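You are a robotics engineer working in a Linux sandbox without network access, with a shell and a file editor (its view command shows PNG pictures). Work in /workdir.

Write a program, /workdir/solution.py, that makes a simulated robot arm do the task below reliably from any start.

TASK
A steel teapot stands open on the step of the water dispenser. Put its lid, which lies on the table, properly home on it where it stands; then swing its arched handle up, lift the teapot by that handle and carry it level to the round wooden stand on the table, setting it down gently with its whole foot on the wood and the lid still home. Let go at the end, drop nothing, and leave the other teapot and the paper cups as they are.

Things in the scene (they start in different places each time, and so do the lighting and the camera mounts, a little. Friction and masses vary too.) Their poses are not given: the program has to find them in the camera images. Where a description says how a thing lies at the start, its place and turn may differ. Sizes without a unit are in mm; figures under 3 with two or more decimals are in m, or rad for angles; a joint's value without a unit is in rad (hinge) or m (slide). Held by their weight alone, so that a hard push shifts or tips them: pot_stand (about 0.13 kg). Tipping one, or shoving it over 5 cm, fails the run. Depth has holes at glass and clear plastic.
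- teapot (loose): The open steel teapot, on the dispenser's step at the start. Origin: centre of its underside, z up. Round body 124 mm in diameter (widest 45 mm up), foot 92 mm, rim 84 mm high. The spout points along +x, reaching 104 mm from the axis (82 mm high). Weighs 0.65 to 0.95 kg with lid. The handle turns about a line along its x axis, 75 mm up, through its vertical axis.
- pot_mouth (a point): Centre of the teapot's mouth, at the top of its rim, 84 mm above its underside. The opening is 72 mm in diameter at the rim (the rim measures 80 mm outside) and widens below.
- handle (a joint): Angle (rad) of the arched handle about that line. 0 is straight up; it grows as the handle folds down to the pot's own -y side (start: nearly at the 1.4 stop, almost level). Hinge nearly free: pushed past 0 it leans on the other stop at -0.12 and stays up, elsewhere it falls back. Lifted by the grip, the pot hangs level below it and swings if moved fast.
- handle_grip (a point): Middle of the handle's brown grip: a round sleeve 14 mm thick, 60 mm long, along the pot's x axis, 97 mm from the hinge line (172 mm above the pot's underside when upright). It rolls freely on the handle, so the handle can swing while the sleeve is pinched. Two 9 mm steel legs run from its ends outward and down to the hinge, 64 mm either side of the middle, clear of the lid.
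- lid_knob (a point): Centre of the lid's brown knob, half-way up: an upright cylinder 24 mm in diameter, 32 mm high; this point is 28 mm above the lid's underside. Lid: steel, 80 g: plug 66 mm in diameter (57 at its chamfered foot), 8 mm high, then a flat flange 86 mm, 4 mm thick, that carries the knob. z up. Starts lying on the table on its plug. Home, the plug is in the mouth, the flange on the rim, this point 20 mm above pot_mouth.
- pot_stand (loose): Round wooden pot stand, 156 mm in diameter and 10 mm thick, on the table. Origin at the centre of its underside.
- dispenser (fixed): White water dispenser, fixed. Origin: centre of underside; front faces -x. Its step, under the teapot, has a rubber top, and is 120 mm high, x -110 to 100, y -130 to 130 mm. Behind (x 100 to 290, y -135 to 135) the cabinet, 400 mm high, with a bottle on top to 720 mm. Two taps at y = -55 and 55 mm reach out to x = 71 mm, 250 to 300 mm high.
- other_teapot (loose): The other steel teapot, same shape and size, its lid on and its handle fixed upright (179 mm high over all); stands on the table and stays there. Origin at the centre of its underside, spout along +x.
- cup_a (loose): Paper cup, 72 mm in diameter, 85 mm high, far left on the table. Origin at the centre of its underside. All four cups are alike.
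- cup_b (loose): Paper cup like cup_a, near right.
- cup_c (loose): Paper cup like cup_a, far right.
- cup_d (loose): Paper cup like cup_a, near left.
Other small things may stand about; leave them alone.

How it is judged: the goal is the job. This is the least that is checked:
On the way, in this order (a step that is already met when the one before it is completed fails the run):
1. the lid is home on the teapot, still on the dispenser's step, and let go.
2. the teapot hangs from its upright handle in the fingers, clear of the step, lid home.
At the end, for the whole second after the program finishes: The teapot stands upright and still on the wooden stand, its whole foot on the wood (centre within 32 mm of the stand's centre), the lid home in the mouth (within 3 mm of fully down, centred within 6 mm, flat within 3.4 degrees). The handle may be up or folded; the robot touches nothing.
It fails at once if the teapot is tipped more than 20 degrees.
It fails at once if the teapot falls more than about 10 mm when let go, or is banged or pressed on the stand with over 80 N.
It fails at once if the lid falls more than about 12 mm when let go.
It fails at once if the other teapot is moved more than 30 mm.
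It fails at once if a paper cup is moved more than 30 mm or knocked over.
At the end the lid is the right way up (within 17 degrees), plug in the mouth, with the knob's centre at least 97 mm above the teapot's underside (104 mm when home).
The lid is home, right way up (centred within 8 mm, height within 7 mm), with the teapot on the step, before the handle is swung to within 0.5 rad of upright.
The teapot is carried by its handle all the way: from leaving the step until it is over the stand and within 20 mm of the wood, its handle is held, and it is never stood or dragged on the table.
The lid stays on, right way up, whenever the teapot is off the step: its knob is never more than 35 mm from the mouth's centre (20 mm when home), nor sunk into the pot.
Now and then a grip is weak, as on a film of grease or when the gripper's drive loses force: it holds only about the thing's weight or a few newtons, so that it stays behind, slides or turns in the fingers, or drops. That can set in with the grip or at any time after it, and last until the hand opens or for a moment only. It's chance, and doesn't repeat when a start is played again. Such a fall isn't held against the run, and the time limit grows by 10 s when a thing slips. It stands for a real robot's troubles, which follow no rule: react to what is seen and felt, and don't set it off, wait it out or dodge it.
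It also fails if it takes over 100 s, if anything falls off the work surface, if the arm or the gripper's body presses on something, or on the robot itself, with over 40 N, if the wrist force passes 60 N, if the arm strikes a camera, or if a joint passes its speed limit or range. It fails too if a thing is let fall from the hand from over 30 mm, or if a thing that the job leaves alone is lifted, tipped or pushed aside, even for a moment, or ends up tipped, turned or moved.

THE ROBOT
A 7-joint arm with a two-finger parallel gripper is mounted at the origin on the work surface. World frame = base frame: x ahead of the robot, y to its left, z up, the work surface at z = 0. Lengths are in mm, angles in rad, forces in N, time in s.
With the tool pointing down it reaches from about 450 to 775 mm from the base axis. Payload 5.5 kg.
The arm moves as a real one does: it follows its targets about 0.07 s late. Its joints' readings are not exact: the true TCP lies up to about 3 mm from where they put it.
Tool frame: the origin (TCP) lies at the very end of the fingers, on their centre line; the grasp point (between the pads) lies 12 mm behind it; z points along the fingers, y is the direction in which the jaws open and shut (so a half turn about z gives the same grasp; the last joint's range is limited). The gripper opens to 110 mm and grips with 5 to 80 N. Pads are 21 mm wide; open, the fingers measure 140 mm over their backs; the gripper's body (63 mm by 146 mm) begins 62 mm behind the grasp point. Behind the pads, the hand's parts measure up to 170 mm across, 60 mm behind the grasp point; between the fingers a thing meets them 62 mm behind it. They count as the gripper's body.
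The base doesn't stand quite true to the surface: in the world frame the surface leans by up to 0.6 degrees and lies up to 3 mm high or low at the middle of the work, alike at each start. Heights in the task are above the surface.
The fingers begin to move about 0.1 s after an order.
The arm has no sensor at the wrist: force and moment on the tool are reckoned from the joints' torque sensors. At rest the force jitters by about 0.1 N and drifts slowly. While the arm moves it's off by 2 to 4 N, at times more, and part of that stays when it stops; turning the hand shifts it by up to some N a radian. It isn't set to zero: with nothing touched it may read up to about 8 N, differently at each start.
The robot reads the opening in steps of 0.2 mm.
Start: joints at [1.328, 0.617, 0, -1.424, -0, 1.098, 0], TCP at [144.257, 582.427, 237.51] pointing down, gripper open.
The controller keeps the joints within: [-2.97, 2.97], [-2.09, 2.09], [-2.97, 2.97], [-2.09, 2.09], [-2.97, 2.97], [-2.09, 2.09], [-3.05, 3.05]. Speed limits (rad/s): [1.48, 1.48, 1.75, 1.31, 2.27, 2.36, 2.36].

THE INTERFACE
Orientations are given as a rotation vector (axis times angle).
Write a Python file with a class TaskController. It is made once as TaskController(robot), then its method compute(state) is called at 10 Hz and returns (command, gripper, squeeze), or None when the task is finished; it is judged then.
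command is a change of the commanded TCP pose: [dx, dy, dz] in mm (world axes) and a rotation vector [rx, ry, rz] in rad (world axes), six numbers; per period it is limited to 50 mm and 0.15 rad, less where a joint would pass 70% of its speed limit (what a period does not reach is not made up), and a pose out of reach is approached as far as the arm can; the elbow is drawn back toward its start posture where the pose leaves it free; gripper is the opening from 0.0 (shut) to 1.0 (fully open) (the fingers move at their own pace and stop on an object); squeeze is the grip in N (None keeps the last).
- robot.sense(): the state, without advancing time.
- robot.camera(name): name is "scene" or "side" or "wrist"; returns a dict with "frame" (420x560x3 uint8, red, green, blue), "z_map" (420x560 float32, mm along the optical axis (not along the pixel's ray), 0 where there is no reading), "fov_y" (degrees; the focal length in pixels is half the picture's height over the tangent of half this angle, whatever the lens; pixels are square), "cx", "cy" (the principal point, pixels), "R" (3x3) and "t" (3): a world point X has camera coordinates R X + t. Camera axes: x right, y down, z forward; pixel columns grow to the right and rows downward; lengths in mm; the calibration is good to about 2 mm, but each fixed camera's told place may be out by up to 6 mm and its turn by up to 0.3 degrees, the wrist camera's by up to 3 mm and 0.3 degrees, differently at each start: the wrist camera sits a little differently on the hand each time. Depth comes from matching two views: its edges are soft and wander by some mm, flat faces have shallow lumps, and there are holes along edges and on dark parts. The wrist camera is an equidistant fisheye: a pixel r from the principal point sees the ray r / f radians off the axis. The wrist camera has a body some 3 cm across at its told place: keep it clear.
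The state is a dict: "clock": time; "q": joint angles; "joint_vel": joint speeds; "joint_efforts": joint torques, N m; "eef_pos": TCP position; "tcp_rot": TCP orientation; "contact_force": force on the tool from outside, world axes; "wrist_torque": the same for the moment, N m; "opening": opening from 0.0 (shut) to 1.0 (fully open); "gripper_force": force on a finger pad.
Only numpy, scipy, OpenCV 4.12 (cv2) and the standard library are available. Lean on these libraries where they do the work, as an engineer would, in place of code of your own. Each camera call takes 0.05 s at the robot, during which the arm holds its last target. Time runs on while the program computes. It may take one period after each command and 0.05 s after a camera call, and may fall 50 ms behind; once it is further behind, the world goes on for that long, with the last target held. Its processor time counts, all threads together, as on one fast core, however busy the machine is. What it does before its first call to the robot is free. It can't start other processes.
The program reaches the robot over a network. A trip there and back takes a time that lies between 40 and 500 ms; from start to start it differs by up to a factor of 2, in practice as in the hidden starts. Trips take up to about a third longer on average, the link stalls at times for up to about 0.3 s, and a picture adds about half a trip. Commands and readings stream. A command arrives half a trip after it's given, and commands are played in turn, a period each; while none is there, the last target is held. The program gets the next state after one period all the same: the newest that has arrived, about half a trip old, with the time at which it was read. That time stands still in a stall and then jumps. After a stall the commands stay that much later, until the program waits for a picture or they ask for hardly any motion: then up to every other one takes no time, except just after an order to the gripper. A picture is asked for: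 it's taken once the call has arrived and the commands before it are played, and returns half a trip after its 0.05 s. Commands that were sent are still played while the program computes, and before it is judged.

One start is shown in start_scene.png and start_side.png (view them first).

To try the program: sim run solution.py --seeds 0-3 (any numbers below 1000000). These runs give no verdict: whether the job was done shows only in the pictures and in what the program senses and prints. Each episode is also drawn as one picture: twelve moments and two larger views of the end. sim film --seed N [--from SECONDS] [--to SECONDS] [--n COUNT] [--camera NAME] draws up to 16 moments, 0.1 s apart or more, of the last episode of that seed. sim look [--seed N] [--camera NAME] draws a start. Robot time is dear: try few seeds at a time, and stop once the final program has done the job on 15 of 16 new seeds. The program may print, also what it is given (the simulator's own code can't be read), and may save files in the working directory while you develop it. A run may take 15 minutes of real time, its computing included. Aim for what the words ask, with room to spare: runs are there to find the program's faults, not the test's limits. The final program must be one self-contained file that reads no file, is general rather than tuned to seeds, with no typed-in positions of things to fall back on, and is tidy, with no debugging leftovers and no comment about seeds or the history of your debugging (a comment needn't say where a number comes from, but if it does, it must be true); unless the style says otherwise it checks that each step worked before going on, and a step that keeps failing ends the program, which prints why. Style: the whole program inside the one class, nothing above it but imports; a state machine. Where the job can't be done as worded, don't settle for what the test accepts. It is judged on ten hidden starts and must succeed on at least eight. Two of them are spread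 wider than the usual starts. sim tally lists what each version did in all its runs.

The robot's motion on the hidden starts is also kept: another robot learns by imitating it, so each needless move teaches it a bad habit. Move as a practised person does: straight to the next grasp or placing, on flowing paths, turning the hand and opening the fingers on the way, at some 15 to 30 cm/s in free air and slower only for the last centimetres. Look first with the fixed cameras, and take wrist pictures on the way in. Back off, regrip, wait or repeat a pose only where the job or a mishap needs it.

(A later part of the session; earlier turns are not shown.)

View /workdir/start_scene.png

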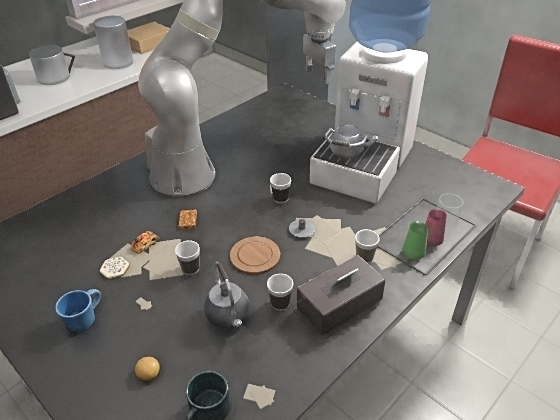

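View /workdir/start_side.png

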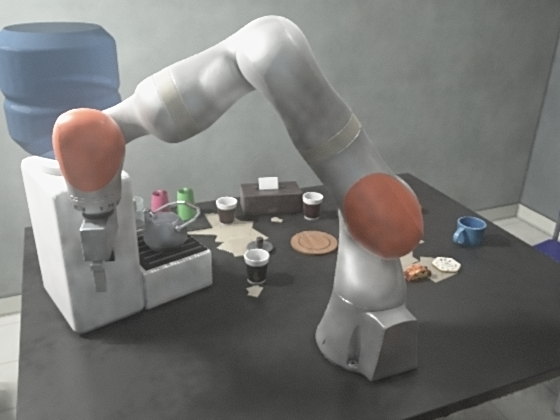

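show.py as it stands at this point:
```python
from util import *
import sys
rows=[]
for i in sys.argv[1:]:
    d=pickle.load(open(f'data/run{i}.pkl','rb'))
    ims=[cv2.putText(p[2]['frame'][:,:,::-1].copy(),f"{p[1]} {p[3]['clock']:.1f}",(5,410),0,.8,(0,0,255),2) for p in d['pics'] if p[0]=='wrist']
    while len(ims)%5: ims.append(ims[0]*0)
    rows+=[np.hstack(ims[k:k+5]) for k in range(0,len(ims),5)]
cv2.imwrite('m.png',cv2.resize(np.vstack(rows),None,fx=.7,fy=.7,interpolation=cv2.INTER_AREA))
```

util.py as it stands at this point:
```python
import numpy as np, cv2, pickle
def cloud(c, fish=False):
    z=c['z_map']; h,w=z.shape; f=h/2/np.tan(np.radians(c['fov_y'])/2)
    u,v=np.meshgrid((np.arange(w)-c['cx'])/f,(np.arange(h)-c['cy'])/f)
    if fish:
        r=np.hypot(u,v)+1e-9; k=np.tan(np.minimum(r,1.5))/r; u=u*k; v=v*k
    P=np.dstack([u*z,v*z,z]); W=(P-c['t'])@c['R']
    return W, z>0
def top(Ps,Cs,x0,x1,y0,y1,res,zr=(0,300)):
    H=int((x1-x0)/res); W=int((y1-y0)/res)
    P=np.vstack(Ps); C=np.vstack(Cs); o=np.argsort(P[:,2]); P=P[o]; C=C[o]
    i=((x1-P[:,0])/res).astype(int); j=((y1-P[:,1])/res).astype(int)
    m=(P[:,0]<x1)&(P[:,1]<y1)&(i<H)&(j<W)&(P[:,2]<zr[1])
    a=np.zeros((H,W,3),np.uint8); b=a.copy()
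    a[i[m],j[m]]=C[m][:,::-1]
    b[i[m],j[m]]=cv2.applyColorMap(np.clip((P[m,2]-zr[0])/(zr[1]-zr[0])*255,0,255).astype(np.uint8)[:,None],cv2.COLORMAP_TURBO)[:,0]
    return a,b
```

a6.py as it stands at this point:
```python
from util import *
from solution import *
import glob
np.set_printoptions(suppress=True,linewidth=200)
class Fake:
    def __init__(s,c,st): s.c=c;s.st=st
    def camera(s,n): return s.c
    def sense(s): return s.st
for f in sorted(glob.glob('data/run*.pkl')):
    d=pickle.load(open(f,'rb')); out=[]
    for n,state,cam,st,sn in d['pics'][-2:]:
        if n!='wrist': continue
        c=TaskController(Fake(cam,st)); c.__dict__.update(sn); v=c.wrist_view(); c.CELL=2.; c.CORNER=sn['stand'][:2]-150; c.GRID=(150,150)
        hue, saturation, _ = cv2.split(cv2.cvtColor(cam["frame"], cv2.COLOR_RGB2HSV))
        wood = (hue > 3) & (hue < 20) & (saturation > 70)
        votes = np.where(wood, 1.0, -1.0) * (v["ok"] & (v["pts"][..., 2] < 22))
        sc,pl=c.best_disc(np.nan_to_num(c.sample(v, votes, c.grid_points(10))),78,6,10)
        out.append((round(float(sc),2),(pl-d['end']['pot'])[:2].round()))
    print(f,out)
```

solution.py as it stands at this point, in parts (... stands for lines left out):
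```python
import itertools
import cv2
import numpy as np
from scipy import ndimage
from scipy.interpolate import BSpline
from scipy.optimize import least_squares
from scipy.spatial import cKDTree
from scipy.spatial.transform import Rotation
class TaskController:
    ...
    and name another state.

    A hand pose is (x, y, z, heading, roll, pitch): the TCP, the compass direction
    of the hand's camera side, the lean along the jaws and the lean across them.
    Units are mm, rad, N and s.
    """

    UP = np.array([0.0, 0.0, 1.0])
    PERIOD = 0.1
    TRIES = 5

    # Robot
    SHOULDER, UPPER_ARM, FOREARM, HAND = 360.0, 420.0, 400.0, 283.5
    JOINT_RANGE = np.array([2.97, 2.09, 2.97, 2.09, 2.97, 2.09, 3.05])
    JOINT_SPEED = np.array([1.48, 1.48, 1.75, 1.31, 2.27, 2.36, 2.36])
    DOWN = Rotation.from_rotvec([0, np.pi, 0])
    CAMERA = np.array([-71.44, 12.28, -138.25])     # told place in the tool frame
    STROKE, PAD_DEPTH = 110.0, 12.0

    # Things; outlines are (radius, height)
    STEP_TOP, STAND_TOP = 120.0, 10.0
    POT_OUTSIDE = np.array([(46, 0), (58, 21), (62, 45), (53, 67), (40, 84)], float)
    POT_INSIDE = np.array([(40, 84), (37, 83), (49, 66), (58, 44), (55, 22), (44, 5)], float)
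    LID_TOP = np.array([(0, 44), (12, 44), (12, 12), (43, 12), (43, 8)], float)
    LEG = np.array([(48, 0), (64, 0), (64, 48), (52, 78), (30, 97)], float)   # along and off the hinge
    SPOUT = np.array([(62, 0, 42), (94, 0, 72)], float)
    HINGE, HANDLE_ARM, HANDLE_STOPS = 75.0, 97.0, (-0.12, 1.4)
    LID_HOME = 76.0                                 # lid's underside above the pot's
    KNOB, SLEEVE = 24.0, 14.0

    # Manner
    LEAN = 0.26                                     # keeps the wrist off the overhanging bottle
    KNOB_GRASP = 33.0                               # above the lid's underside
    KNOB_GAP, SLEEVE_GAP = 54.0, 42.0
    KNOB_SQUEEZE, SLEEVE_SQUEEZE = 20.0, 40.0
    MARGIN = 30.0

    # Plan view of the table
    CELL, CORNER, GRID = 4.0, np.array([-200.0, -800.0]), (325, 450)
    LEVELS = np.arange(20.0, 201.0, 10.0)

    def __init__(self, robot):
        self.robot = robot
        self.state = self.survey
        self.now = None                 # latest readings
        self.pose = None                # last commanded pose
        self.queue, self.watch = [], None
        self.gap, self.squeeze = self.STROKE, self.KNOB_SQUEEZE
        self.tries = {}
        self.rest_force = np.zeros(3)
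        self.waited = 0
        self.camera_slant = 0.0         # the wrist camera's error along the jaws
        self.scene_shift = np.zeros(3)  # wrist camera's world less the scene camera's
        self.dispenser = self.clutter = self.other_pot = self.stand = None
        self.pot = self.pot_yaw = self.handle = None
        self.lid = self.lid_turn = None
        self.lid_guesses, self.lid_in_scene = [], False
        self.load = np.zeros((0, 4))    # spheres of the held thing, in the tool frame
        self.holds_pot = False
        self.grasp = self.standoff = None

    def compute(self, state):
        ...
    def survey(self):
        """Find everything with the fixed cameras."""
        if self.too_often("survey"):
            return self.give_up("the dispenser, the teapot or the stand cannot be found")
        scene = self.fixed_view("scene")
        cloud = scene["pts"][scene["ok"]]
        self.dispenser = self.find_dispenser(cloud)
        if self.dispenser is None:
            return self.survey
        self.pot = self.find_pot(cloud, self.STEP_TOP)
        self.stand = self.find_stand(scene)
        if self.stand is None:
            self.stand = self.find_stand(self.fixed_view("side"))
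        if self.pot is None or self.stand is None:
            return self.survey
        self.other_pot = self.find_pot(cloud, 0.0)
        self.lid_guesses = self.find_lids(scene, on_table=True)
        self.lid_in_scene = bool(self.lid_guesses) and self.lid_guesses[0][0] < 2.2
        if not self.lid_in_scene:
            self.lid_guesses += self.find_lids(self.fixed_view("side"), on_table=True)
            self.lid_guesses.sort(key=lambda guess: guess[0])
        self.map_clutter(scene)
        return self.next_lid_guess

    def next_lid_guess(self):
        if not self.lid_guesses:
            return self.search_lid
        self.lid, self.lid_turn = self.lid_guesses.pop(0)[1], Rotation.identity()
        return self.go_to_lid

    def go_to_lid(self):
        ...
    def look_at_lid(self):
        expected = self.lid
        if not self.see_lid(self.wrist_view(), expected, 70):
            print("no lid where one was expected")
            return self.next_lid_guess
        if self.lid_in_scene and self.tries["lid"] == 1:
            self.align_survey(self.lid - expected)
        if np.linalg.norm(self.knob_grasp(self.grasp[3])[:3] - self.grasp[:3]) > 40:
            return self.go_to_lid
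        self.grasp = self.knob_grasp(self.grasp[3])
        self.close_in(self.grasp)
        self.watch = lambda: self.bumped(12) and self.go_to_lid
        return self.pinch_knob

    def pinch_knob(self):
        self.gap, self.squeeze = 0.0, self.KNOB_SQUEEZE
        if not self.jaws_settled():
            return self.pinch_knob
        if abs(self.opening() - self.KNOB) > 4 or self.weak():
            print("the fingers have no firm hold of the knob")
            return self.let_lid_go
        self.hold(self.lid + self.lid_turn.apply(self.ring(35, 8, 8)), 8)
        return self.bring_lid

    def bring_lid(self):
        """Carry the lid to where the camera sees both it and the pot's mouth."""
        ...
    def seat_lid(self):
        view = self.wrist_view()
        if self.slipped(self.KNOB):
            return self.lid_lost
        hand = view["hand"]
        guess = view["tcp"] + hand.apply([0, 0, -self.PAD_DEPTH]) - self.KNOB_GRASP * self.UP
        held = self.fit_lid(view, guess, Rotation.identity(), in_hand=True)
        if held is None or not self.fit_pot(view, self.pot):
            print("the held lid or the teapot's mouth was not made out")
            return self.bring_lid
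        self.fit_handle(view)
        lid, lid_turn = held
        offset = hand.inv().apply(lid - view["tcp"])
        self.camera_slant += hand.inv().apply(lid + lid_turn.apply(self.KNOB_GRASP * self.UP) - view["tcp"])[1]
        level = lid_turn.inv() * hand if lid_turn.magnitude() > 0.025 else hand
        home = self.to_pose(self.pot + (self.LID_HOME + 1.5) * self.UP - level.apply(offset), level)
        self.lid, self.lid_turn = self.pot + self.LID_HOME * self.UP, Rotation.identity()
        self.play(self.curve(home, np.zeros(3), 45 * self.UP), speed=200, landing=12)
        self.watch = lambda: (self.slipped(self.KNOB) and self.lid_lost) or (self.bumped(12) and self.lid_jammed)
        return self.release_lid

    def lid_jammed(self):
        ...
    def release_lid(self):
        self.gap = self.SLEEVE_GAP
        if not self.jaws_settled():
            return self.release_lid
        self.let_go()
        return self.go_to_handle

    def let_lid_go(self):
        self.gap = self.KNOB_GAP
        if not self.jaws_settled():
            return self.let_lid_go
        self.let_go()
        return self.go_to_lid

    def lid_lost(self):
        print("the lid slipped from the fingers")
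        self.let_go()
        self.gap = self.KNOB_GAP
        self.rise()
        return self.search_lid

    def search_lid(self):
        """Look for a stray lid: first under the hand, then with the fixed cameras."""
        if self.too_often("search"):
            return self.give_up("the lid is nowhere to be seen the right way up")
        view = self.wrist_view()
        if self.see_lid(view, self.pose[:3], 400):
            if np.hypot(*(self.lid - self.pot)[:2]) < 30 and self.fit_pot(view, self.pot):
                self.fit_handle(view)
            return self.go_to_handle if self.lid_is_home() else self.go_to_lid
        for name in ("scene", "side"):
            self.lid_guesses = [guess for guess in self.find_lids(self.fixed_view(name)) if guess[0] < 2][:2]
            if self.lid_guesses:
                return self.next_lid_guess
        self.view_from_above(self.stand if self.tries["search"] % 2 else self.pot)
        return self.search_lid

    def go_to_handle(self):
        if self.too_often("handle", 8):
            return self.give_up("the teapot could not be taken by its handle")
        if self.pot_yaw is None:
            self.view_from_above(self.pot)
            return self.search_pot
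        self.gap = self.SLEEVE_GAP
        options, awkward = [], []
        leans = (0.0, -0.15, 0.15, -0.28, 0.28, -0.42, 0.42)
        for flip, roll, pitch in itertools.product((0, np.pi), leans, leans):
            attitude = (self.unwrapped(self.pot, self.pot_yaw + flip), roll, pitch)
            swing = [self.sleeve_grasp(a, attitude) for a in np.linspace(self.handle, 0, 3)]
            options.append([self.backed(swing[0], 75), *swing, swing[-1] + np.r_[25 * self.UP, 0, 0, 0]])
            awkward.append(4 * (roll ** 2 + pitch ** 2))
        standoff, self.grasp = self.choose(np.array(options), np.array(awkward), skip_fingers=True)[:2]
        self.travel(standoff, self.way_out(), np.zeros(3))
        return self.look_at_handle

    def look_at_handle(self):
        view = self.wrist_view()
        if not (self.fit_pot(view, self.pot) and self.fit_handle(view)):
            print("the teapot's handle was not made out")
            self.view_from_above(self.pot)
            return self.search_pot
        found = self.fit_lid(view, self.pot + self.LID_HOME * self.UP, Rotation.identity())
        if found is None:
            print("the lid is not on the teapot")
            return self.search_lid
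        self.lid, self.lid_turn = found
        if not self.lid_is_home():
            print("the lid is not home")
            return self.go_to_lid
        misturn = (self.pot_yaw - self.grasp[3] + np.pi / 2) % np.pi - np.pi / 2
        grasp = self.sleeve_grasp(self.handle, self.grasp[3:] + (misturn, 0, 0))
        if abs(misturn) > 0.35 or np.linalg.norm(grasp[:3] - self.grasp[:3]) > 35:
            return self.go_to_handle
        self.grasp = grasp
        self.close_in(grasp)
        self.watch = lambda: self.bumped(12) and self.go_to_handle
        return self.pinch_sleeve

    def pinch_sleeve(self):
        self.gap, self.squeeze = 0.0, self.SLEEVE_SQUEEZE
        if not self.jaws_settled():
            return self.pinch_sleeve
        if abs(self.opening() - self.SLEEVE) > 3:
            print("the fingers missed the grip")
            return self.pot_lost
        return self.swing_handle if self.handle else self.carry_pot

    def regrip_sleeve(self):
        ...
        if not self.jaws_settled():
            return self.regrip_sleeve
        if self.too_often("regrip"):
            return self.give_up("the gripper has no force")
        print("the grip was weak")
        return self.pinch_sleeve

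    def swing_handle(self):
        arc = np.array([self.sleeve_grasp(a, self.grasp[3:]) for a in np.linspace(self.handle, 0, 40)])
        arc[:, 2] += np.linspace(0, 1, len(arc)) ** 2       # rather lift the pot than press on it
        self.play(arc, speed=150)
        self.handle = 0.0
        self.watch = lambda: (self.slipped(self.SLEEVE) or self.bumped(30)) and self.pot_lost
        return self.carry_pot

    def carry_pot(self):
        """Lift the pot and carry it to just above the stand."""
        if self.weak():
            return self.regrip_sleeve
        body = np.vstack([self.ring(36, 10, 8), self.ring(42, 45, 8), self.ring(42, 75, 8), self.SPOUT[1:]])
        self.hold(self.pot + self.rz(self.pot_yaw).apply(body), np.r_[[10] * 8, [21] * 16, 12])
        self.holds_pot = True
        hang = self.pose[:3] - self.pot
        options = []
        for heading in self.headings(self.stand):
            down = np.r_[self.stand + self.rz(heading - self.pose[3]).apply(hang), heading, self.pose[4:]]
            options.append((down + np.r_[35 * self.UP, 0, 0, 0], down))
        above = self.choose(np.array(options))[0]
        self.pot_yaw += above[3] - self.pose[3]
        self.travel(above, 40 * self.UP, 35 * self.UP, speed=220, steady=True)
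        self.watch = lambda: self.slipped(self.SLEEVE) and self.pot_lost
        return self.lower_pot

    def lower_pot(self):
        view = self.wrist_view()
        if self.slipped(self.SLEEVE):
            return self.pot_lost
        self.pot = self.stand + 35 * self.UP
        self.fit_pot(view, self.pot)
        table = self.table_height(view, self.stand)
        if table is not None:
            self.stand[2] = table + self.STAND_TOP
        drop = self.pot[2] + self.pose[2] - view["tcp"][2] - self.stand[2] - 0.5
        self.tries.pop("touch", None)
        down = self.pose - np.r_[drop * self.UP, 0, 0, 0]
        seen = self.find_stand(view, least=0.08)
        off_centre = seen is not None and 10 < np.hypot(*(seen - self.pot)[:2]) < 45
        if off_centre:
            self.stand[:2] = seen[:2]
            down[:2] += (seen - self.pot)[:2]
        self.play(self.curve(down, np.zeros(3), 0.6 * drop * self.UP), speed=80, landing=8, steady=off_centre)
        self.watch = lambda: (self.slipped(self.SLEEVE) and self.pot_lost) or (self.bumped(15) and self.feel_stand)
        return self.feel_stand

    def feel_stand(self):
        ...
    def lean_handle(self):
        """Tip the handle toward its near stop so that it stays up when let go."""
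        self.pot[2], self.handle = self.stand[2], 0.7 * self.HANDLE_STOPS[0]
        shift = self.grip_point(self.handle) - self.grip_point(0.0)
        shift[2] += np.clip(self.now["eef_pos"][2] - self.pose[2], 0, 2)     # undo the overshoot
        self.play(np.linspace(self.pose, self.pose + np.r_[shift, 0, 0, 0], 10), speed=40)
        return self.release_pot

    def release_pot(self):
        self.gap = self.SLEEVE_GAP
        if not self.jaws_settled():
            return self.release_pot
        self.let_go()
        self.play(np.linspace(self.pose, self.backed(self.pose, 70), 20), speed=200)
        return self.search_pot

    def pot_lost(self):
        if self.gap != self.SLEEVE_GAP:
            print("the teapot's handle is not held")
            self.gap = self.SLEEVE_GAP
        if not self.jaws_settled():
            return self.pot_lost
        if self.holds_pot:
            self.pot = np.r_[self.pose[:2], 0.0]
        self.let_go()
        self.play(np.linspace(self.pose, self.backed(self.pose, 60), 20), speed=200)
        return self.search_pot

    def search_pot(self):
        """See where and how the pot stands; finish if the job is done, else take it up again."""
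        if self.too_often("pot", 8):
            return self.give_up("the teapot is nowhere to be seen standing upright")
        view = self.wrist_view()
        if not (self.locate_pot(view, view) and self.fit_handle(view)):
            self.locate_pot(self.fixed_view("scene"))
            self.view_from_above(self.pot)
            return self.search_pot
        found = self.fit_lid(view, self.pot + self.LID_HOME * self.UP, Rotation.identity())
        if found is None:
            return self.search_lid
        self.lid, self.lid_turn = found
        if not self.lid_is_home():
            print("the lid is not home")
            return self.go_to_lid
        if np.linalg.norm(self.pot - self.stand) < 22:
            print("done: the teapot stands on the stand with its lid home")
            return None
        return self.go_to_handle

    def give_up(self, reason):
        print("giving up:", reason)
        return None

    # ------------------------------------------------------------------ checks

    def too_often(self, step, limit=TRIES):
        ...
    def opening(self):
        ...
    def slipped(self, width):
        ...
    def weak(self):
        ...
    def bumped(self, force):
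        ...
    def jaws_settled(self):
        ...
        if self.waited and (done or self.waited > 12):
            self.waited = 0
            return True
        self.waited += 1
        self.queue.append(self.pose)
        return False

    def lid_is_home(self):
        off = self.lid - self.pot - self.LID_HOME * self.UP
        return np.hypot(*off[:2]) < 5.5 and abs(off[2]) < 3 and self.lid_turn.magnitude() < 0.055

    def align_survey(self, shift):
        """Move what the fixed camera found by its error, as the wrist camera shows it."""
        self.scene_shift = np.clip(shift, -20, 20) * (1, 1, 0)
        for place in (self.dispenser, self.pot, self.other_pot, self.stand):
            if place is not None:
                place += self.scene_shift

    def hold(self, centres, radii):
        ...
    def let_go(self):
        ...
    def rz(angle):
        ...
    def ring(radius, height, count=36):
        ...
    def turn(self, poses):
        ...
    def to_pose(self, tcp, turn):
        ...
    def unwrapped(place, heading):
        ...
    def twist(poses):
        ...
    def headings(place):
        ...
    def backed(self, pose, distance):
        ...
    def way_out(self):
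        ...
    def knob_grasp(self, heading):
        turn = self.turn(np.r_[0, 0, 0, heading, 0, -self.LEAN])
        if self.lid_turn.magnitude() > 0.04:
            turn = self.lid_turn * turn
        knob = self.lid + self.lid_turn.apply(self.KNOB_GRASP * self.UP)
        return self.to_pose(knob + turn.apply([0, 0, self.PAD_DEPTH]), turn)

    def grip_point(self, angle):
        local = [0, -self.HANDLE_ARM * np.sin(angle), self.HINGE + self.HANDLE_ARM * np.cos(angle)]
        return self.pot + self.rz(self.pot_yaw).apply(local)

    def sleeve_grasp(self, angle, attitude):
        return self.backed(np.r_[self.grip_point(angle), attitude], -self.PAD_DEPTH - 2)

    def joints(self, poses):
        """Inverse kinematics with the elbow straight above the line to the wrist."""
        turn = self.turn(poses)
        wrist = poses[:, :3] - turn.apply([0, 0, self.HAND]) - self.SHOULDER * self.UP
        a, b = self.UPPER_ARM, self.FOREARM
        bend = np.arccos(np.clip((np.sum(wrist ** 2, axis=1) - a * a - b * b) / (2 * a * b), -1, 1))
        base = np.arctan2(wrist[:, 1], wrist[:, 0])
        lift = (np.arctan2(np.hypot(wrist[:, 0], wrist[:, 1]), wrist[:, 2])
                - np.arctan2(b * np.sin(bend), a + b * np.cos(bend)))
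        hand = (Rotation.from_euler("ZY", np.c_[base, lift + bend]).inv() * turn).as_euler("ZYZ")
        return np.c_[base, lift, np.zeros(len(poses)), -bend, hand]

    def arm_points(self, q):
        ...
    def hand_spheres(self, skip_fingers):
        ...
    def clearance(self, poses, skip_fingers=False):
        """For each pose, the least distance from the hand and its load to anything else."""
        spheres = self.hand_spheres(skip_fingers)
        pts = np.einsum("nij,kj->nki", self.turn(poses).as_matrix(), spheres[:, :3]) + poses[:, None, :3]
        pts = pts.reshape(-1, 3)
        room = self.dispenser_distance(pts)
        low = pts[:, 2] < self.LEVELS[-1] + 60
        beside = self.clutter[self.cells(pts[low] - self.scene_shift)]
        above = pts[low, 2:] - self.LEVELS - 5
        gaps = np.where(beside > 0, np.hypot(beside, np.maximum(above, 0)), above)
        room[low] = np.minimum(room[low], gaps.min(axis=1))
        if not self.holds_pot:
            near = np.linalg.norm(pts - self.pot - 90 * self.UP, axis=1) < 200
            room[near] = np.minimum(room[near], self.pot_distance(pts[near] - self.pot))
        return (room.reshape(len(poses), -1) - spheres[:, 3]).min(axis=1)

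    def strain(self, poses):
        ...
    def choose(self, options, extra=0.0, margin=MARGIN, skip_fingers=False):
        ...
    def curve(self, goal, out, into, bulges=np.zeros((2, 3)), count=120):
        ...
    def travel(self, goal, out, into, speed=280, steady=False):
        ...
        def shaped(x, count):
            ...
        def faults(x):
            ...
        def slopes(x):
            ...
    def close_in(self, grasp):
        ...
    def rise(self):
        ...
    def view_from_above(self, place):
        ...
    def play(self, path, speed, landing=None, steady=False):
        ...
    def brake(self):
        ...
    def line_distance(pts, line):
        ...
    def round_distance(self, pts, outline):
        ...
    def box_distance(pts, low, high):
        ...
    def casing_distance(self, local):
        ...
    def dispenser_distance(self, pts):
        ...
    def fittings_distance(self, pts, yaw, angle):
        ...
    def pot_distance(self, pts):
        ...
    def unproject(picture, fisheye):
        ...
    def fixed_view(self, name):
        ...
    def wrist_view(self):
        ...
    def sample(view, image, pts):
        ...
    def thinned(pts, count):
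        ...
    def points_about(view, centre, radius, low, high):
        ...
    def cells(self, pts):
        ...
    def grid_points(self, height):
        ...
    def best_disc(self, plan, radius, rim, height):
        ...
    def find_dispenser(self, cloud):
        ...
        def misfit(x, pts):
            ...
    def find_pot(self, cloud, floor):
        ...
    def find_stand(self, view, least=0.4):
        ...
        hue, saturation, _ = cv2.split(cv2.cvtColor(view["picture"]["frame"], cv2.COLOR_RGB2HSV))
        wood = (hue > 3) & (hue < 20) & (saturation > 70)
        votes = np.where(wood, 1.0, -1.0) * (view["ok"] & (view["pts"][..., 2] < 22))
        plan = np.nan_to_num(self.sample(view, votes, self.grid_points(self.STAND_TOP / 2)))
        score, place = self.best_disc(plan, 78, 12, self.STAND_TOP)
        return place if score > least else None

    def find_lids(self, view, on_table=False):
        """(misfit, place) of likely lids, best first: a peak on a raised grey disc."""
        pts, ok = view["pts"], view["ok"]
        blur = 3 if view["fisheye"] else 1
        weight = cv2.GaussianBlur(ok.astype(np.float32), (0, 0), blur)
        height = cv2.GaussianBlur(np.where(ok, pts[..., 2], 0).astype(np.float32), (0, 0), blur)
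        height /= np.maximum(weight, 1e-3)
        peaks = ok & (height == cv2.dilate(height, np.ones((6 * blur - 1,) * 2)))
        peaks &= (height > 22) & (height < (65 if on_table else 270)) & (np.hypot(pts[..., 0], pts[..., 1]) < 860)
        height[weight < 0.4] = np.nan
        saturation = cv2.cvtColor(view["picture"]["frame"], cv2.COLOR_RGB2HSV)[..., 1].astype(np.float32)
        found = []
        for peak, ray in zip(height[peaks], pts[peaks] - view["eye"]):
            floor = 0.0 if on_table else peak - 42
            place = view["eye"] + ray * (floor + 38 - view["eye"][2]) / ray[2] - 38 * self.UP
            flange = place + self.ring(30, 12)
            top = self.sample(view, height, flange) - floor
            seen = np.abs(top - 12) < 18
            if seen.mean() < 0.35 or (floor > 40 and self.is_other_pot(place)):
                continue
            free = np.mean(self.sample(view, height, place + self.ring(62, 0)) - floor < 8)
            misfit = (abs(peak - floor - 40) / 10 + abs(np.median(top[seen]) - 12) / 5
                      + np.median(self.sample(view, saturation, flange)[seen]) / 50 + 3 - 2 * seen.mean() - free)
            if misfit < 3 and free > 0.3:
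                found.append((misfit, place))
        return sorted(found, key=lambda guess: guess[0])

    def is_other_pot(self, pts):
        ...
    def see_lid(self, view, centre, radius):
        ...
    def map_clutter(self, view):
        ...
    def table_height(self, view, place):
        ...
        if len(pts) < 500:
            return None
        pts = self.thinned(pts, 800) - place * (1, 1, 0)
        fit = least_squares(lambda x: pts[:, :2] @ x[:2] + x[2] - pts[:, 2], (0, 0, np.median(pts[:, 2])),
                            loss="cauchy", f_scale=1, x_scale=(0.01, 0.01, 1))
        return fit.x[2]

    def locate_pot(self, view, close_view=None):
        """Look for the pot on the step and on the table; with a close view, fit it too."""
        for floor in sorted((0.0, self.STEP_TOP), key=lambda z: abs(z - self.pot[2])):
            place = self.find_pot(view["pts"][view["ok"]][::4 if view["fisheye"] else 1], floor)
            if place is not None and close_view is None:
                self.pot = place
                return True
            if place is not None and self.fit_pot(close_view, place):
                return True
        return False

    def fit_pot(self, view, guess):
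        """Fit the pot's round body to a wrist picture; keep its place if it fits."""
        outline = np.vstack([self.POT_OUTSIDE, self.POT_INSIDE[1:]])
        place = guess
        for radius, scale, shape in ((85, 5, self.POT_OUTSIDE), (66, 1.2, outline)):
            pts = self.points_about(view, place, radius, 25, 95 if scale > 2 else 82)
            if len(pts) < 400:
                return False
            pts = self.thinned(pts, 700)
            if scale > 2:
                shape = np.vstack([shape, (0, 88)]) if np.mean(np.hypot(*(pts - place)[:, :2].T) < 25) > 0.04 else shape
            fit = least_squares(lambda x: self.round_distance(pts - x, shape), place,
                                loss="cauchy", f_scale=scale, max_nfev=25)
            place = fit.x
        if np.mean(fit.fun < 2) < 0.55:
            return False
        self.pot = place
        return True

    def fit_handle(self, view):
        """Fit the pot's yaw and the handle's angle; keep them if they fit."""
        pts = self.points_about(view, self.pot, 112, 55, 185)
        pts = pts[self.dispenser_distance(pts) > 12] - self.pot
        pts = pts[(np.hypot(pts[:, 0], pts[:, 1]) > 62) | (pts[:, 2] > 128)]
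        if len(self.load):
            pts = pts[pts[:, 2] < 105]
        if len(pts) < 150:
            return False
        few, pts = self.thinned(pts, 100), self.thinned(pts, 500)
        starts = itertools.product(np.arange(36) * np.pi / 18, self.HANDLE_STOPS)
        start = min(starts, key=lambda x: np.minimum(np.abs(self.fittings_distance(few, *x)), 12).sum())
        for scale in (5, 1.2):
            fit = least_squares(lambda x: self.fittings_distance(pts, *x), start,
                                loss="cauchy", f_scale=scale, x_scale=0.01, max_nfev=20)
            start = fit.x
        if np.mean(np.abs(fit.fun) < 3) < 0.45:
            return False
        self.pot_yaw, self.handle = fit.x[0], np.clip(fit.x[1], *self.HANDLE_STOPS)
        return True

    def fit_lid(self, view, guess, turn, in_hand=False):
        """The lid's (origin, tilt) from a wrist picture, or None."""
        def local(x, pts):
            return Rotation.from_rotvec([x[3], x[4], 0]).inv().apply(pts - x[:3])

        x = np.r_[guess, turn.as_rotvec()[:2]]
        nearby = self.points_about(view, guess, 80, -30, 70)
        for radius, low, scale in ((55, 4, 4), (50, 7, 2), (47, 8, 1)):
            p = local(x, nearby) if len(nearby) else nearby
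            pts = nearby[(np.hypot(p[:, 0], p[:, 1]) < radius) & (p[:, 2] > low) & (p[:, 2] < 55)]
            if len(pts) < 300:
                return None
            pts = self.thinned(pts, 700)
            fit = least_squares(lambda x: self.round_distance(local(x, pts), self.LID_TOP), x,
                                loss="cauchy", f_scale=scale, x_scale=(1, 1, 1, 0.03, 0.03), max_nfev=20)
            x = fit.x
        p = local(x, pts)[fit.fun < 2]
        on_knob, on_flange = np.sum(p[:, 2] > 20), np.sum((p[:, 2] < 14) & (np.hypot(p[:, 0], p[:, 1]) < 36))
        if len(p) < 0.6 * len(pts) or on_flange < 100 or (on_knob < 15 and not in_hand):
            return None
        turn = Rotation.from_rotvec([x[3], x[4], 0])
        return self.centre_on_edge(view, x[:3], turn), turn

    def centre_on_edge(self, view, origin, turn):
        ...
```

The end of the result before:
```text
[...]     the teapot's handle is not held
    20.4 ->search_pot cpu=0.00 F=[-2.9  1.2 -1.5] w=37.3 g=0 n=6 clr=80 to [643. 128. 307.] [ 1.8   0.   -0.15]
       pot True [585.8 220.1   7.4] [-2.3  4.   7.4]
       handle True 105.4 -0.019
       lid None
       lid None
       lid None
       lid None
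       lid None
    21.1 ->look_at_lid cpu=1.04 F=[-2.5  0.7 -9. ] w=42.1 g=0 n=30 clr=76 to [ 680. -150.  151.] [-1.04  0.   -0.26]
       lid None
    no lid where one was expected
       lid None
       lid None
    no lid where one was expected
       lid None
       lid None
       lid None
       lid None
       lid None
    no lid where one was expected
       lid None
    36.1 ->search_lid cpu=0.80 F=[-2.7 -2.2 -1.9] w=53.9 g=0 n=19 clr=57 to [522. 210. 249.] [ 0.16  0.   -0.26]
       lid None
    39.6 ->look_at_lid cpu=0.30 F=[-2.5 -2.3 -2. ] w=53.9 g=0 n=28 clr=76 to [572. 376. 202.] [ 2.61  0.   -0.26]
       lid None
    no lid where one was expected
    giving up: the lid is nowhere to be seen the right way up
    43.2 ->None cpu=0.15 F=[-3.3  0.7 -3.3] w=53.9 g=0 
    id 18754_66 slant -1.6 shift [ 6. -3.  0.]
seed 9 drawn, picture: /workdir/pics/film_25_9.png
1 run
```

```bash
cd /workdir; python3 show.py 18754_66; sim film --seed 9 --from 19.2 --to 21 --n 12
```

View /workdir/m.png

```text
picture: /workdir/pics/part_0_9.png
```

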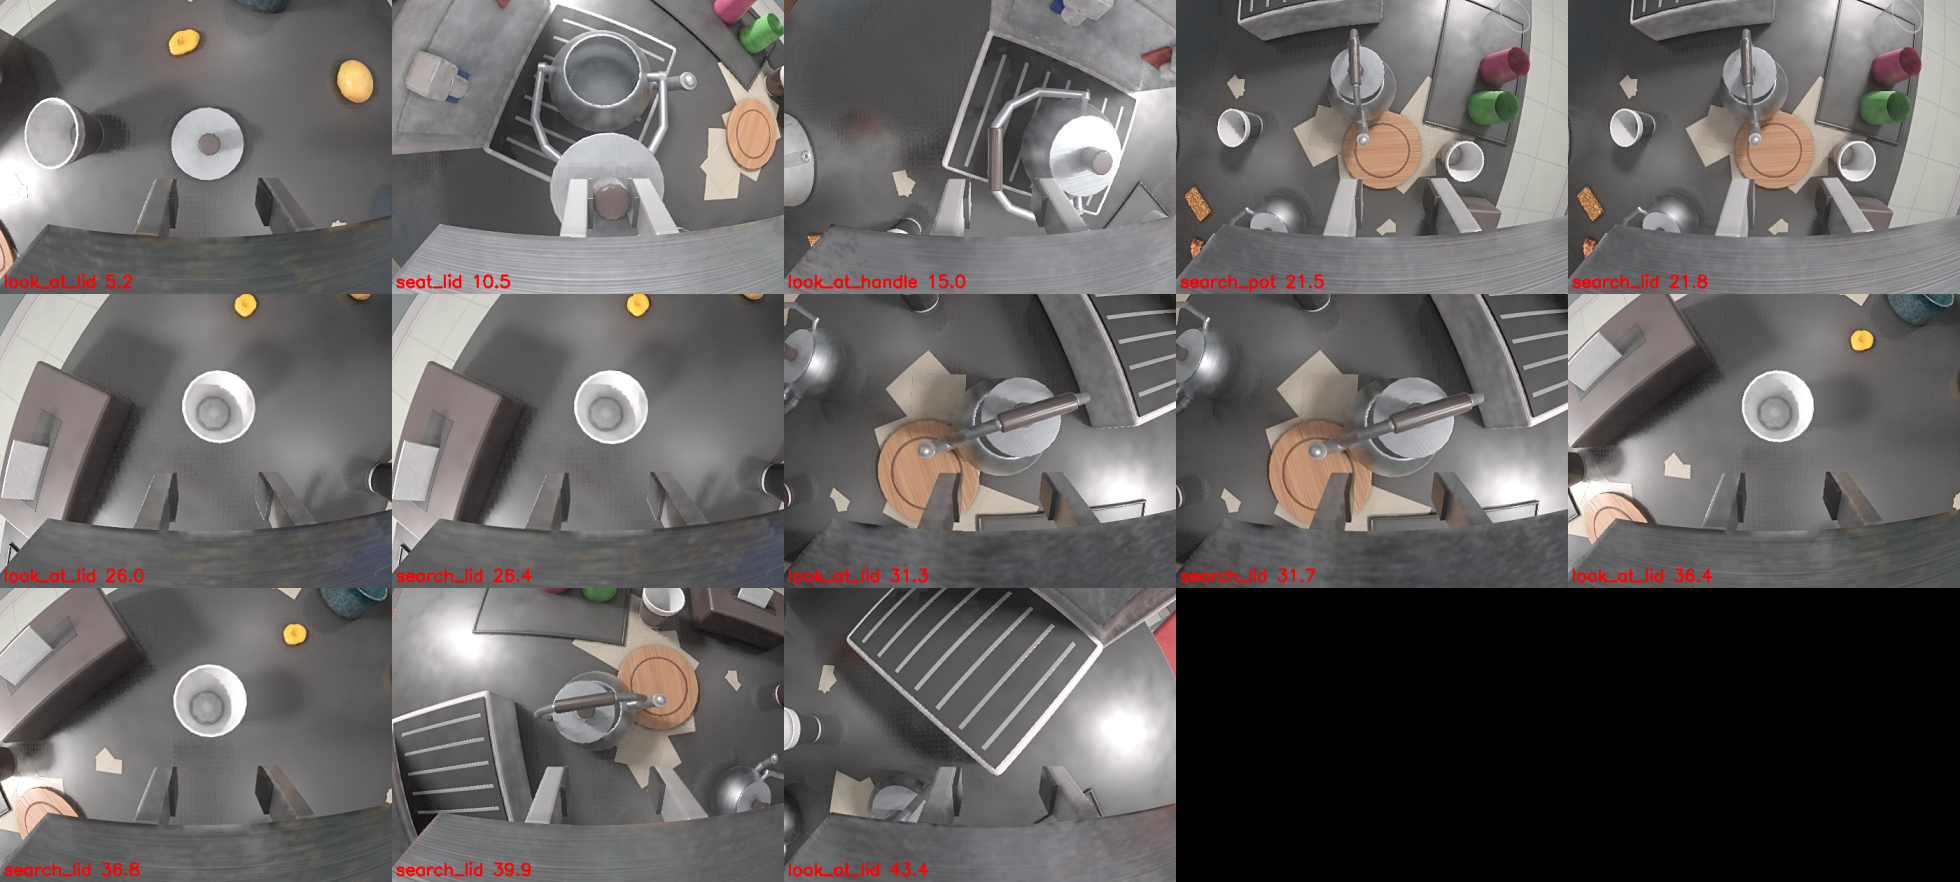

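```bash
cd /workdir; python3 - <<'E'
s=open('solution.py').read()
def rep(a,b):
    global s
    assert s.count(a)==1,a
    s=s.replace(a,b)
def between(a,b,new):
    global s
    i=s.index(a); j=s.index(b,i); s=s[:i]+new+s[j:]
rep("    UP = np.array([0.0, 0.0, 1.0])\n","    UP = np.array([0.0, 0.0, 1.0])\n    LEVEL = Rotation.identity()\n")
s=s.replace("Rotation.identity()","self.LEVEL").replace("LEVEL = self.LEVEL","LEVEL = Rotation.identity()").replace("LEVELS","LAYERS")
rep("        self.lid = self.lid_turn = None\n","        self.pot_turn = self.LEVEL\n        self.lid, self.lid_turn, self.lid_home = None, self.LEVEL, False\n")
s=s.replace("lid_turn","lid_tilt").replace("pot_turn","pot_tilt")
rep("np.clip(shift, -20, 20)","np.clip(shift, -30, 30)")
# lid search
rep("def find_lids(self, view, on_table=False):","def find_lids(self, view, support=None):")
rep('''best first: a peak on a raised grey disc."""''','''best first: a peak on a raised grey disc.

        `support` is the height of what it lies on, if that is known.
        """''')
rep("        peaks &= (height > 22) & (height < (65 if on_table else 270)) & (np.hypot(pts[..., 0], pts[..., 1]) < 860)\n",
"""        low, high = (22, 270) if support is None else (support + 22, support + 65)
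        peaks &= (height > low) & (height < high) & (np.hypot(pts[..., 0], pts[..., 1]) < 860)
""")
rep("floor = 0.0 if on_table else peak - 42","floor = peak - 42 if support is None else support")
s=s.replace("on_table=True","0.0")
between("    def search_lid(","    def pinch_sleeve",'''    def search_lid(self):
        """Look for a stray lid: first under the hand, then with the fixed cameras."""
        if self.too_often("search"):
            return self.give_up("the lid is nowhere to be seen the right way up")
        view = self.wrist_view()
        if self.see_lid(view, self.pose[:3], 400):
            if np.hypot(*(self.lid - self.pot)[:2]) < 20:
                self.inspect_pot(view)
            return self.go_to_handle if self.lid_home else self.go_to_lid
        for name in ("scene", "side"):
            view = self.fixed_view(name)
            guesses = [guess for support in (0.0, self.STAND_TOP, self.STEP_TOP)
                       for guess in self.find_lids(view, support)
                       if guess[0] < 2.2 and all(np.linalg.norm(guess[1] - p) > 40 for p in self.no_lid_at)]
            if guesses:
                self.lid_guesses = [min(guesses, key=lambda guess: guess[0])]
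                return self.next_lid_guess
        places = [place for place in (self.pot, self.stand, self.other_pot) if place is not None]
        self.view_from_above(places[self.tries["search"] % len(places)])
        return self.search_lid

    def go_to_handle(self):
        if self.too_often("handle", 8):
            return self.give_up("the teapot could not be taken by its handle")
        if self.pot_yaw is None:
            self.view_from_above(self.pot)
            return self.search_pot
        self.gap = self.SLEEVE_GAP
        options, awkward = [], []
        leans = (0.0, -0.15, 0.15, -0.28, 0.28, -0.42, 0.42)
        grips = [self.grip_point(angle) for angle in np.linspace(self.handle, self.handle_goal(), 3)]
        for flip, roll, pitch in itertools.product((0, np.pi), leans, leans):
            attitude = (self.unwrapped(self.pot, self.pot_yaw + flip), roll, pitch)
            swing = self.sleeve_grasp(np.array(grips), attitude)
            options.append([self.backed(swing[0], 75), *swing, swing[-1] + np.r_[25 * self.UP, 0, 0, 0]])
            awkward.append(4 * (roll ** 2 + pitch ** 2))
        standoff, self.grasp = self.choose(np.array(options), np.array(awkward), skip_fingers=True)[:2]
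        self.travel(standoff, self.way_out(), np.zeros(3))
        return self.look_at_handle

    def look_at_handle(self):
        if not self.inspect_pot(self.wrist_view()):
            print("the teapot's handle was not made out")
            self.view_from_above(self.pot)
            return self.search_pot
        if not self.lid_home and self.handle > 1:
            print("the lid is not home")
            return self.search_lid
        misturn = (self.pot_yaw - self.grasp[3] + np.pi / 2) % np.pi - np.pi / 2
        grasp = self.sleeve_grasp(self.grip_point(self.handle)[None], self.grasp[3:] + (misturn, 0, 0))[0]
        if abs(misturn) > 0.35 or np.linalg.norm(grasp[:3] - self.grasp[:3]) > 35:
            return self.go_to_handle
        self.grasp = grasp
        self.close_in(grasp)
        self.watch = lambda: self.bumped(12) and self.go_to_handle
        return self.pinch_sleeve

''')
rep('''            print("no lid where one was expected")
''','''            print("no lid where one was expected")
            self.no_lid_at.append(expected)
''')
rep("        self.lid_guesses, self.lid_in_scene = [], False\n","        self.lid_guesses, self.no_lid_at, self.lid_in_scene = [], [], False\n")
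rep("return self.swing_handle if self.handle else self.carry_pot","return self.carry_pot if self.lid_home and self.handle == 0 else self.swing_handle")
between("    def swing_handle(","    def carry_pot",'''    def swing_handle(self):
        """Swing the handle up to carry the pot, or down if the lid has to be seen to first."""
        grips = np.array([self.grip_point(angle) for angle in np.linspace(self.handle, self.handle_goal(), 40)])
        grips[:, 2] += np.linspace(0, 1, len(grips)) ** 2       # rather lift the pot than press on it
        self.play(self.sleeve_grasp(grips, self.grasp[3:]), speed=150)
        self.handle = self.handle_goal()
        self.watch = lambda: (self.slipped(self.SLEEVE) or self.bumped(30)) and self.pot_lost
        return self.carry_pot if self.lid_home else self.release_pot

''')
rep('''        body = np.vstack([self.ring(36''','''        self.pot = self.grip_point(0.0) - (self.HINGE + self.HANDLE_ARM) * self.UP
        self.pot_tilt = self.LEVEL
        body = np.vstack([self.ring(36''')
between("    def pot_lost(","    def give_up",'''    def pot_lost(self):
        print("the teapot's handle is not held")
        return self.release_pot

    def search_pot(self):
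        """See where and how the pot stands; finish if the job is done, else take it up again."""
        if self.too_often("pot", 8):
            return self.give_up("the teapot is nowhere to be seen standing upright")
        view = self.wrist_view()
        if not (self.inspect_pot(view) or (self.locate_pot(view) and self.inspect_pot(view))):
            self.locate_pot(self.fixed_view("scene"))
            self.view_from_above(self.pot)
            return self.search_pot
        if not self.lid_home:
            print("the lid is not home")
            return self.search_lid if self.handle > 1 else self.go_to_handle
        off = self.pot - self.stand
        if np.hypot(*off[:2]) < 22 and abs(off[2]) < 7 and self.pot_tilt.magnitude() < 0.04:
            print("done: the teapot stands on the stand with its lid home")
            return None
        return self.go_to_handle

''')
between("    def lid_is_home(","    def align_survey",'''    def handle_goal(self):
        return 0.0 if self.lid_home else self.HANDLE_STOPS[1] - 0.2

''')
rep('''        self.let_go()
        return self.go_to_handle
''','''        self.let_go()
        self.lid_home = True            # checked from over the handle
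        return self.go_to_handle
''')
between("    def grip_point(","    def joints",'''    def grip_point(self, angle):
        local = [0, -self.HANDLE_ARM * np.sin(angle), self.HINGE + self.HANDLE_ARM * np.cos(angle)]
        return self.pot + (self.pot_tilt * self.rz(self.pot_yaw)).apply(local)

    def sleeve_grasp(self, grips, attitude):
        """The hand's poses, in one attitude, that hold the sleeve at each of these points."""
        return self.backed(np.r_[0, 0, 0, attitude], -self.PAD_DEPTH - 2) + np.pad(grips, ((0, 0), (0, 3)))

''')
between("    def locate_pot(","    def fit_lid",'''    def locate_pot(self, view):
        """Look for the pot on the step and on the table; keep its rough place."""
        for floor in (self.STEP_TOP, 0.0):
            place = self.find_pot(view["pts"][view["ok"]][::3 if view["fisheye"] else 1], floor)
            if place is not None:
                self.pot = place
                return True
        return False

    def inspect_pot(self, view):
        """Fit the standing pot and its handle to a wrist picture, and see whether the lid is home."""
        place, misfit = self.fit_body(view, self.pot, self.LEVEL)
        if place is None:
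            return False
        self.pot, self.pot_tilt, self.lid_home = place, self.LEVEL, False
        found = self.fit_lid(view, place + self.LID_HOME * self.UP, self.LEVEL, knob_hidden=True)
        if found:
            self.lid, self.lid_tilt = found
            if self.lid_tilt.magnitude() > 0.04:        # either the lid is askew or the whole pot leans
                place, leaning = self.fit_body(view, self.lid - self.lid_tilt.apply(self.LID_HOME * self.UP),
                                               self.lid_tilt)
                if leaning < misfit:
                    self.pot, self.pot_tilt = place, self.lid_tilt
            off = self.pot_tilt.inv().apply(self.lid - self.pot) - self.LID_HOME * self.UP
            self.lid_home = (np.hypot(*off[:2]) < 5.5 and abs(off[2]) < 3
                             and (self.lid_tilt * self.pot_tilt.inv()).magnitude() < 0.05)
        return self.fit_handle(view)

    def fit_body(self, view, place, tilt):
        """The pot's place and the misfit, from its round body in a wrist picture."""
        nearby = self.thinned(self.points_about(view, place, 100, 10, 110), 6000)
        coarse = np.vstack([self.POT_OUTSIDE, (0, self.LID_HOME + 12)])
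        fine = np.vstack([self.POT_OUTSIDE, self.POT_INSIDE])
        for radius, top, scale, outline in ((85, 95, 5, coarse), (66, 82, 1.2, fine)):
            pts = (nearby - place) @ tilt.as_matrix()
            pts = pts[(np.hypot(pts[:, 0], pts[:, 1]) < radius) & (pts[:, 2] > 25) & (pts[:, 2] < top)]
            if len(pts) < 200:
                return None, np.inf
            pts = self.thinned(pts, 600)
            fit = least_squares(lambda x: self.round_distance(pts + 1 - x, outline), np.ones(3),
                                loss="cauchy", f_scale=scale, x_scale=10, max_nfev=25)
            place = place + tilt.apply(fit.x - 1)
        return (place, fit.cost / len(pts)) if np.mean(fit.fun < 2) > 0.5 else (None, np.inf)

    def fit_handle(self, view):
        """Fit the pot's yaw and the handle's angle; keep them if they fit."""
        pts = self.points_about(view, self.pot, 115, 55, 105 if len(self.load) else 185)
        pts = (pts[self.dispenser_distance(pts) > 12] - self.pot) @ self.pot_tilt.as_matrix()
        pts = pts[(np.hypot(pts[:, 0], pts[:, 1]) > 62) | (pts[:, 2] > 128)]
        if len(pts) < 150:
            return False
        few, pts = self.thinned(pts, 100), self.thinned(pts, 500)
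        starts = itertools.product(np.arange(36) * np.pi / 18, self.HANDLE_STOPS)
        start = min(starts, key=lambda x: np.minimum(np.abs(self.fittings_distance(few, *x)), 12).sum())
        for scale in (5, 1.2):
            fit = least_squares(lambda x: self.fittings_distance(pts, *x), start,
                                loss="cauchy", f_scale=scale, x_scale=0.01, max_nfev=20)
            start = fit.x
        if np.mean(np.abs(fit.fun) < 3) < 0.45:
            return False
        self.pot_yaw, self.handle = fit.x[0], np.clip(fit.x[1], *self.HANDLE_STOPS)
        return True

''')
s=s.replace("pts + 1 - x, outline), np.ones(3)","pts - x, outline), np.zeros(3)").replace("fit.x - 1)","fit.x)")
rep("np.array([(40, 84), (37, 83),","np.array([(37, 83),")
s=s.replace("in_hand","knob_hidden")
rep('''        if held is None or not self.fit_pot(view, self.pot):
''','''        pot = self.fit_body(view, self.pot, self.LEVEL)[0]
        if held is None or pot is None:
''')
rep('''            return self.bring_lid
        self.fit_handle(view)
''','''            return self.bring_lid
        self.pot = pot
        self.fit_handle(view)
''')
rep('''        self.pot = self.stand + 35 * self.UP
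        self.fit_pot(view, self.pot)
''','''        expected = self.stand + self.HOVER * self.UP
        seen = self.fit_body(view, expected, self.LEVEL)[0]
        self.pot = expected if seen is None else seen
''')
rep("down + np.r_[35 * self.UP","down + np.r_[self.HOVER * self.UP")
rep("    MARGIN = 30.0\n","    HOVER = 35.0                                    # the pot's height over the stand for the last look\n    MARGIN = 30.0\n")
rep('''        self.pot[2], self.handle = self.stand[2], 0.7 * self.HANDLE_STOPS[0]
''','''        self.pot[2], self.handle = self.stand[2], 0.7 * self.HANDLE_STOPS[0]
''')
rep('''            down[:2] += (seen - self.pot)[:2]
''','''            down[:2] += (seen - self.pot)[:2]
            self.pot[:2] = seen[:2]
''')
open('solution.py','w').write(s)
t=open('devtail.py').read()
i=t.index("    def fit_pot"); j=t.index("    def fit_handle")
t=t[:i]+"""    def fit_body(s,v,g,t):
        r=super().fit_body(v,g,t); print('   pot',None if r[0] is None else (r[0].round(1),(r[0]-g).round(1),round(float(r[1]),2))); return r
"""+t[j:]
open('devtail.py','w').write(t)
E
cat > a7.py <<'E'
from util import *
from solution import *
import glob,time
np.set_printoptions(suppress=True,linewidth=200)
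class Fake:
    def __init__(s,c,st): s.c=c;s.st=st
    def camera(s,n): return s.c
    def sense(s): return s.st
for f in sorted(glob.glob('data/run*.pkl')):
    d=pickle.load(open(f,'rb')); out=[]
    for n,state,cam,st,sn in d['pics']:
        if n!='wrist' or not (state in('look_at_handle','search_pot','seat_lid') or '18754' in f and st['clock']>30): continue
        c=TaskController(Fake(cam,st)); c.__dict__.update(sn); v=c.wrist_view(); t=time.process_time(); g=c.pot.copy()
        if state=='seat_lid':
            r=c.fit_body(v,g,c.LEVEL); R=[c.fit_body(v,r[0]+e,c.LEVEL)[0] for e in ((25,0,0),(-25,0,3),(0,25,-5),(0,-25,0))]; print(f[8:],state,r[0].round(1),round(r[1],2),[None if x is None else round(float(np.abs(x-r[0]).max()),1) for x in R]); continue
        ok=c.inspect_pot(v) or (c.locate_pot(v) and c.inspect_pot(v))
        print(f[8:],state,ok,c.lid_home,c.pot.round(1),np.degrees(c.pot_tilt.as_rotvec()).round(1),(c.pot_tilt.inv().apply(c.lid-c.pot)).round(1),np.round([c.pot_yaw,c.handle],2),round(time.process_time()-t,2))
E
OMP_NUM_THREADS=1 python3 a7.py
```

```text
18261_2.pkl seat_lid [506.5 412.4 120.3] 0.58 [0.1, 0.1, 0.1, 0.1]
18261_2.pkl look_at_handle True True [507.7 412.5 121.2] [0. 0. 0.] [ 0.1  0.6 75.9] [5.95 1.4 ] 0.19
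18261_2.pkl search_pot True True [ 527.  -240.1   11.2] [0. 0. 0.] [ 0.7  0.1 75.6] [ 4.84 -0.08] 0.16
18261_55.pkl seat_lid [370.9 444.3 120.3] 0.61 [0.0, 0.2, 0.1, 0.1]
18261_55.pkl look_at_handle True True [372.1 445.4 122.6] [0. 0. 0.] [-1.  -0.8 75.3] [5.49 1.4 ] 0.16
18261_55.pkl search_pot True True [571.2   1.4  13.3] [0. 0. 0.] [-0.4  0.6 76.2] [ 4.55 -0.09] 0.22
18449_10.pkl seat_lid [540.1 349.4 118.6] 0.6 [0.1, 0.1, 0.1, 0.1]
18449_10.pkl look_at_handle True True [539.5 348.5 119.3] [0. 0. 0.] [-0.5 -0.4 75.4] [5.35 1.4 ] 0.17
18449_10.pkl search_pot True True [ 562.5 -165.6    8.7] [0. 0. 0.] [-0.9  0.4 75.7] [ 4.46 -0.08] 0.19
18449_33.pkl seat_lid [518.6 430.7 121.5] 0.53 [0.1, 0.2, 0.2, 0.2]
18449_33.pkl look_at_handle True True [519.2 430.9 122.1] [0. 0. 0.] [-1.  -0.7 75.3] [5.98 1.4 ] 0.16
18449_33.pkl search_pot True True [ 500.7 -105.    11.7] [0. 0. 0.] [-0.9  0.7 75.8] [ 5.34 -0.08] 0.18
18449_67.pkl seat_lid [482.  330.8 118.7] 0.51 [0.1, 0.0, 0.1, 0.1]
18449_67.pkl look_at_handle True True [482.5 330.3 121. ] [0. 0. 0.] [-0.   0.7 74.3] [3.93 1.4 ] 0.17
18449_67.pkl search_pot True True [542.   33.4   9.1] [0. 0. 0.] [ 0.   0.7 75.3] [ 3.41 -0.07] 0.18
18449_75.pkl seat_lid [508.  437.3 118.3] 0.62 [0.0, 0.1, 0.1, 0.1]
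18449_75.pkl look_at_handle True True [507.2 437.1 119.2] [0. 0. 0.] [-0.2  0.2 75.5] [5.86 1.4 ] 0.16
18449_75.pkl search_pot True True [ 552.8 -202.1    8.2] [0. 0. 0.] [ 0.1  0.4 76.1] [ 4.72 -0.08] 0.17
18490_31.pkl seat_lid [541.8 262.6 121.8] 0.57 [0.1, 0.0, 0.1, 0.2]
18490_31.pkl look_at_handle True True [541.3 262.  122.8] [0. 0. 0.] [ 0.5  1.  75.2] [0.92 1.4 ] 0.15
18490_31.pkl search_pot True True [576.9  50.5  12.6] [0. 0. 0.] [ 0.8  0.1 75.1] [ 0.47 -0.06] 0.17
18492_43.pkl seat_lid [466.9 282.3 119.9] 0.54 [0.1, 0.0, 0.1, 0.2]
18492_43.pkl look_at_handle True True [464.9 281.8 120.6] [0. 0. 0.] [ 0.1 -0.6 75.4] [1.25 1.4 ] 0.17
18492_43.pkl search_pot True True [ 482.3 -194.    10.1] [0. 0. 0.] [-0.7 -0.6 75.2] [ 0.42 -0.06] 0.18
18690_88.pkl seat_lid [545.2 298.5 120.8] 0.48 [0.0, 0.0, 0.1, 0.1]
18690_88.pkl look_at_handle True True [545.1 299.  121.7] [0. 0. 0.] [-0.2 -0.4 74.9] [6.07 1.4 ] 0.2
18690_88.pkl search_pot True True [557.2 -52.7  11.2] [0. 0. 0.] [-0.3 -0.  75.2] [ 5.45 -0.08] 0.2
18754_66.pkl seat_lid [458.3 411.3 121.3] 0.55 [0.1, 0.0, 0.1, 0.1]
18754_66.pkl look_at_handle True True [458.2 412.1 122.4] [0. 0. 0.] [ 0.2  0.2 74.8] [5.37 1.4 ] 0.17
18754_66.pkl search_pot True False [585.8 219.7   6.9] [0. 0. 0.] [-7.5 16.3 77.8] [1.92 0.01] 0.33
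18754_66.pkl look_at_lid True False [586.8 221.6   8. ] [0. 0. 0.] [-7.1 15.2 77. ] [ 1.82 -0.01] 0.33
18754_66.pkl search_lid True False [586.3 224.9   8. ] [5.4 1.1 0. ] [-8.4 20.4 75.5] [ 5.01 -0.  ] 0.29
18754_66.pkl look_at_lid False False [ 749.6 -139.1    0. ] [0. 0. 0.] [-79.9 -51.4  30.7] [ 1.84 -0.02] 0.19
18754_66.pkl search_lid False False [ 848.7 -110.3    0. ] [0. 0. 0.] [-179.   -80.2   30.7] [ 1.84 -0.02] 0.2
18754_66.pkl search_lid True False [585.6 221.3   6.6] [0. 0. 0.] [-7.6 17.5 78.2] [ 1.86 -0.01] 0.79
18754_66.pkl look_at_lid False False [515.3 304.  137.9] [0. 0. 0.] [ 64.7 -65.1 -52.4] [ 1.84 -0.02] 0.41
```

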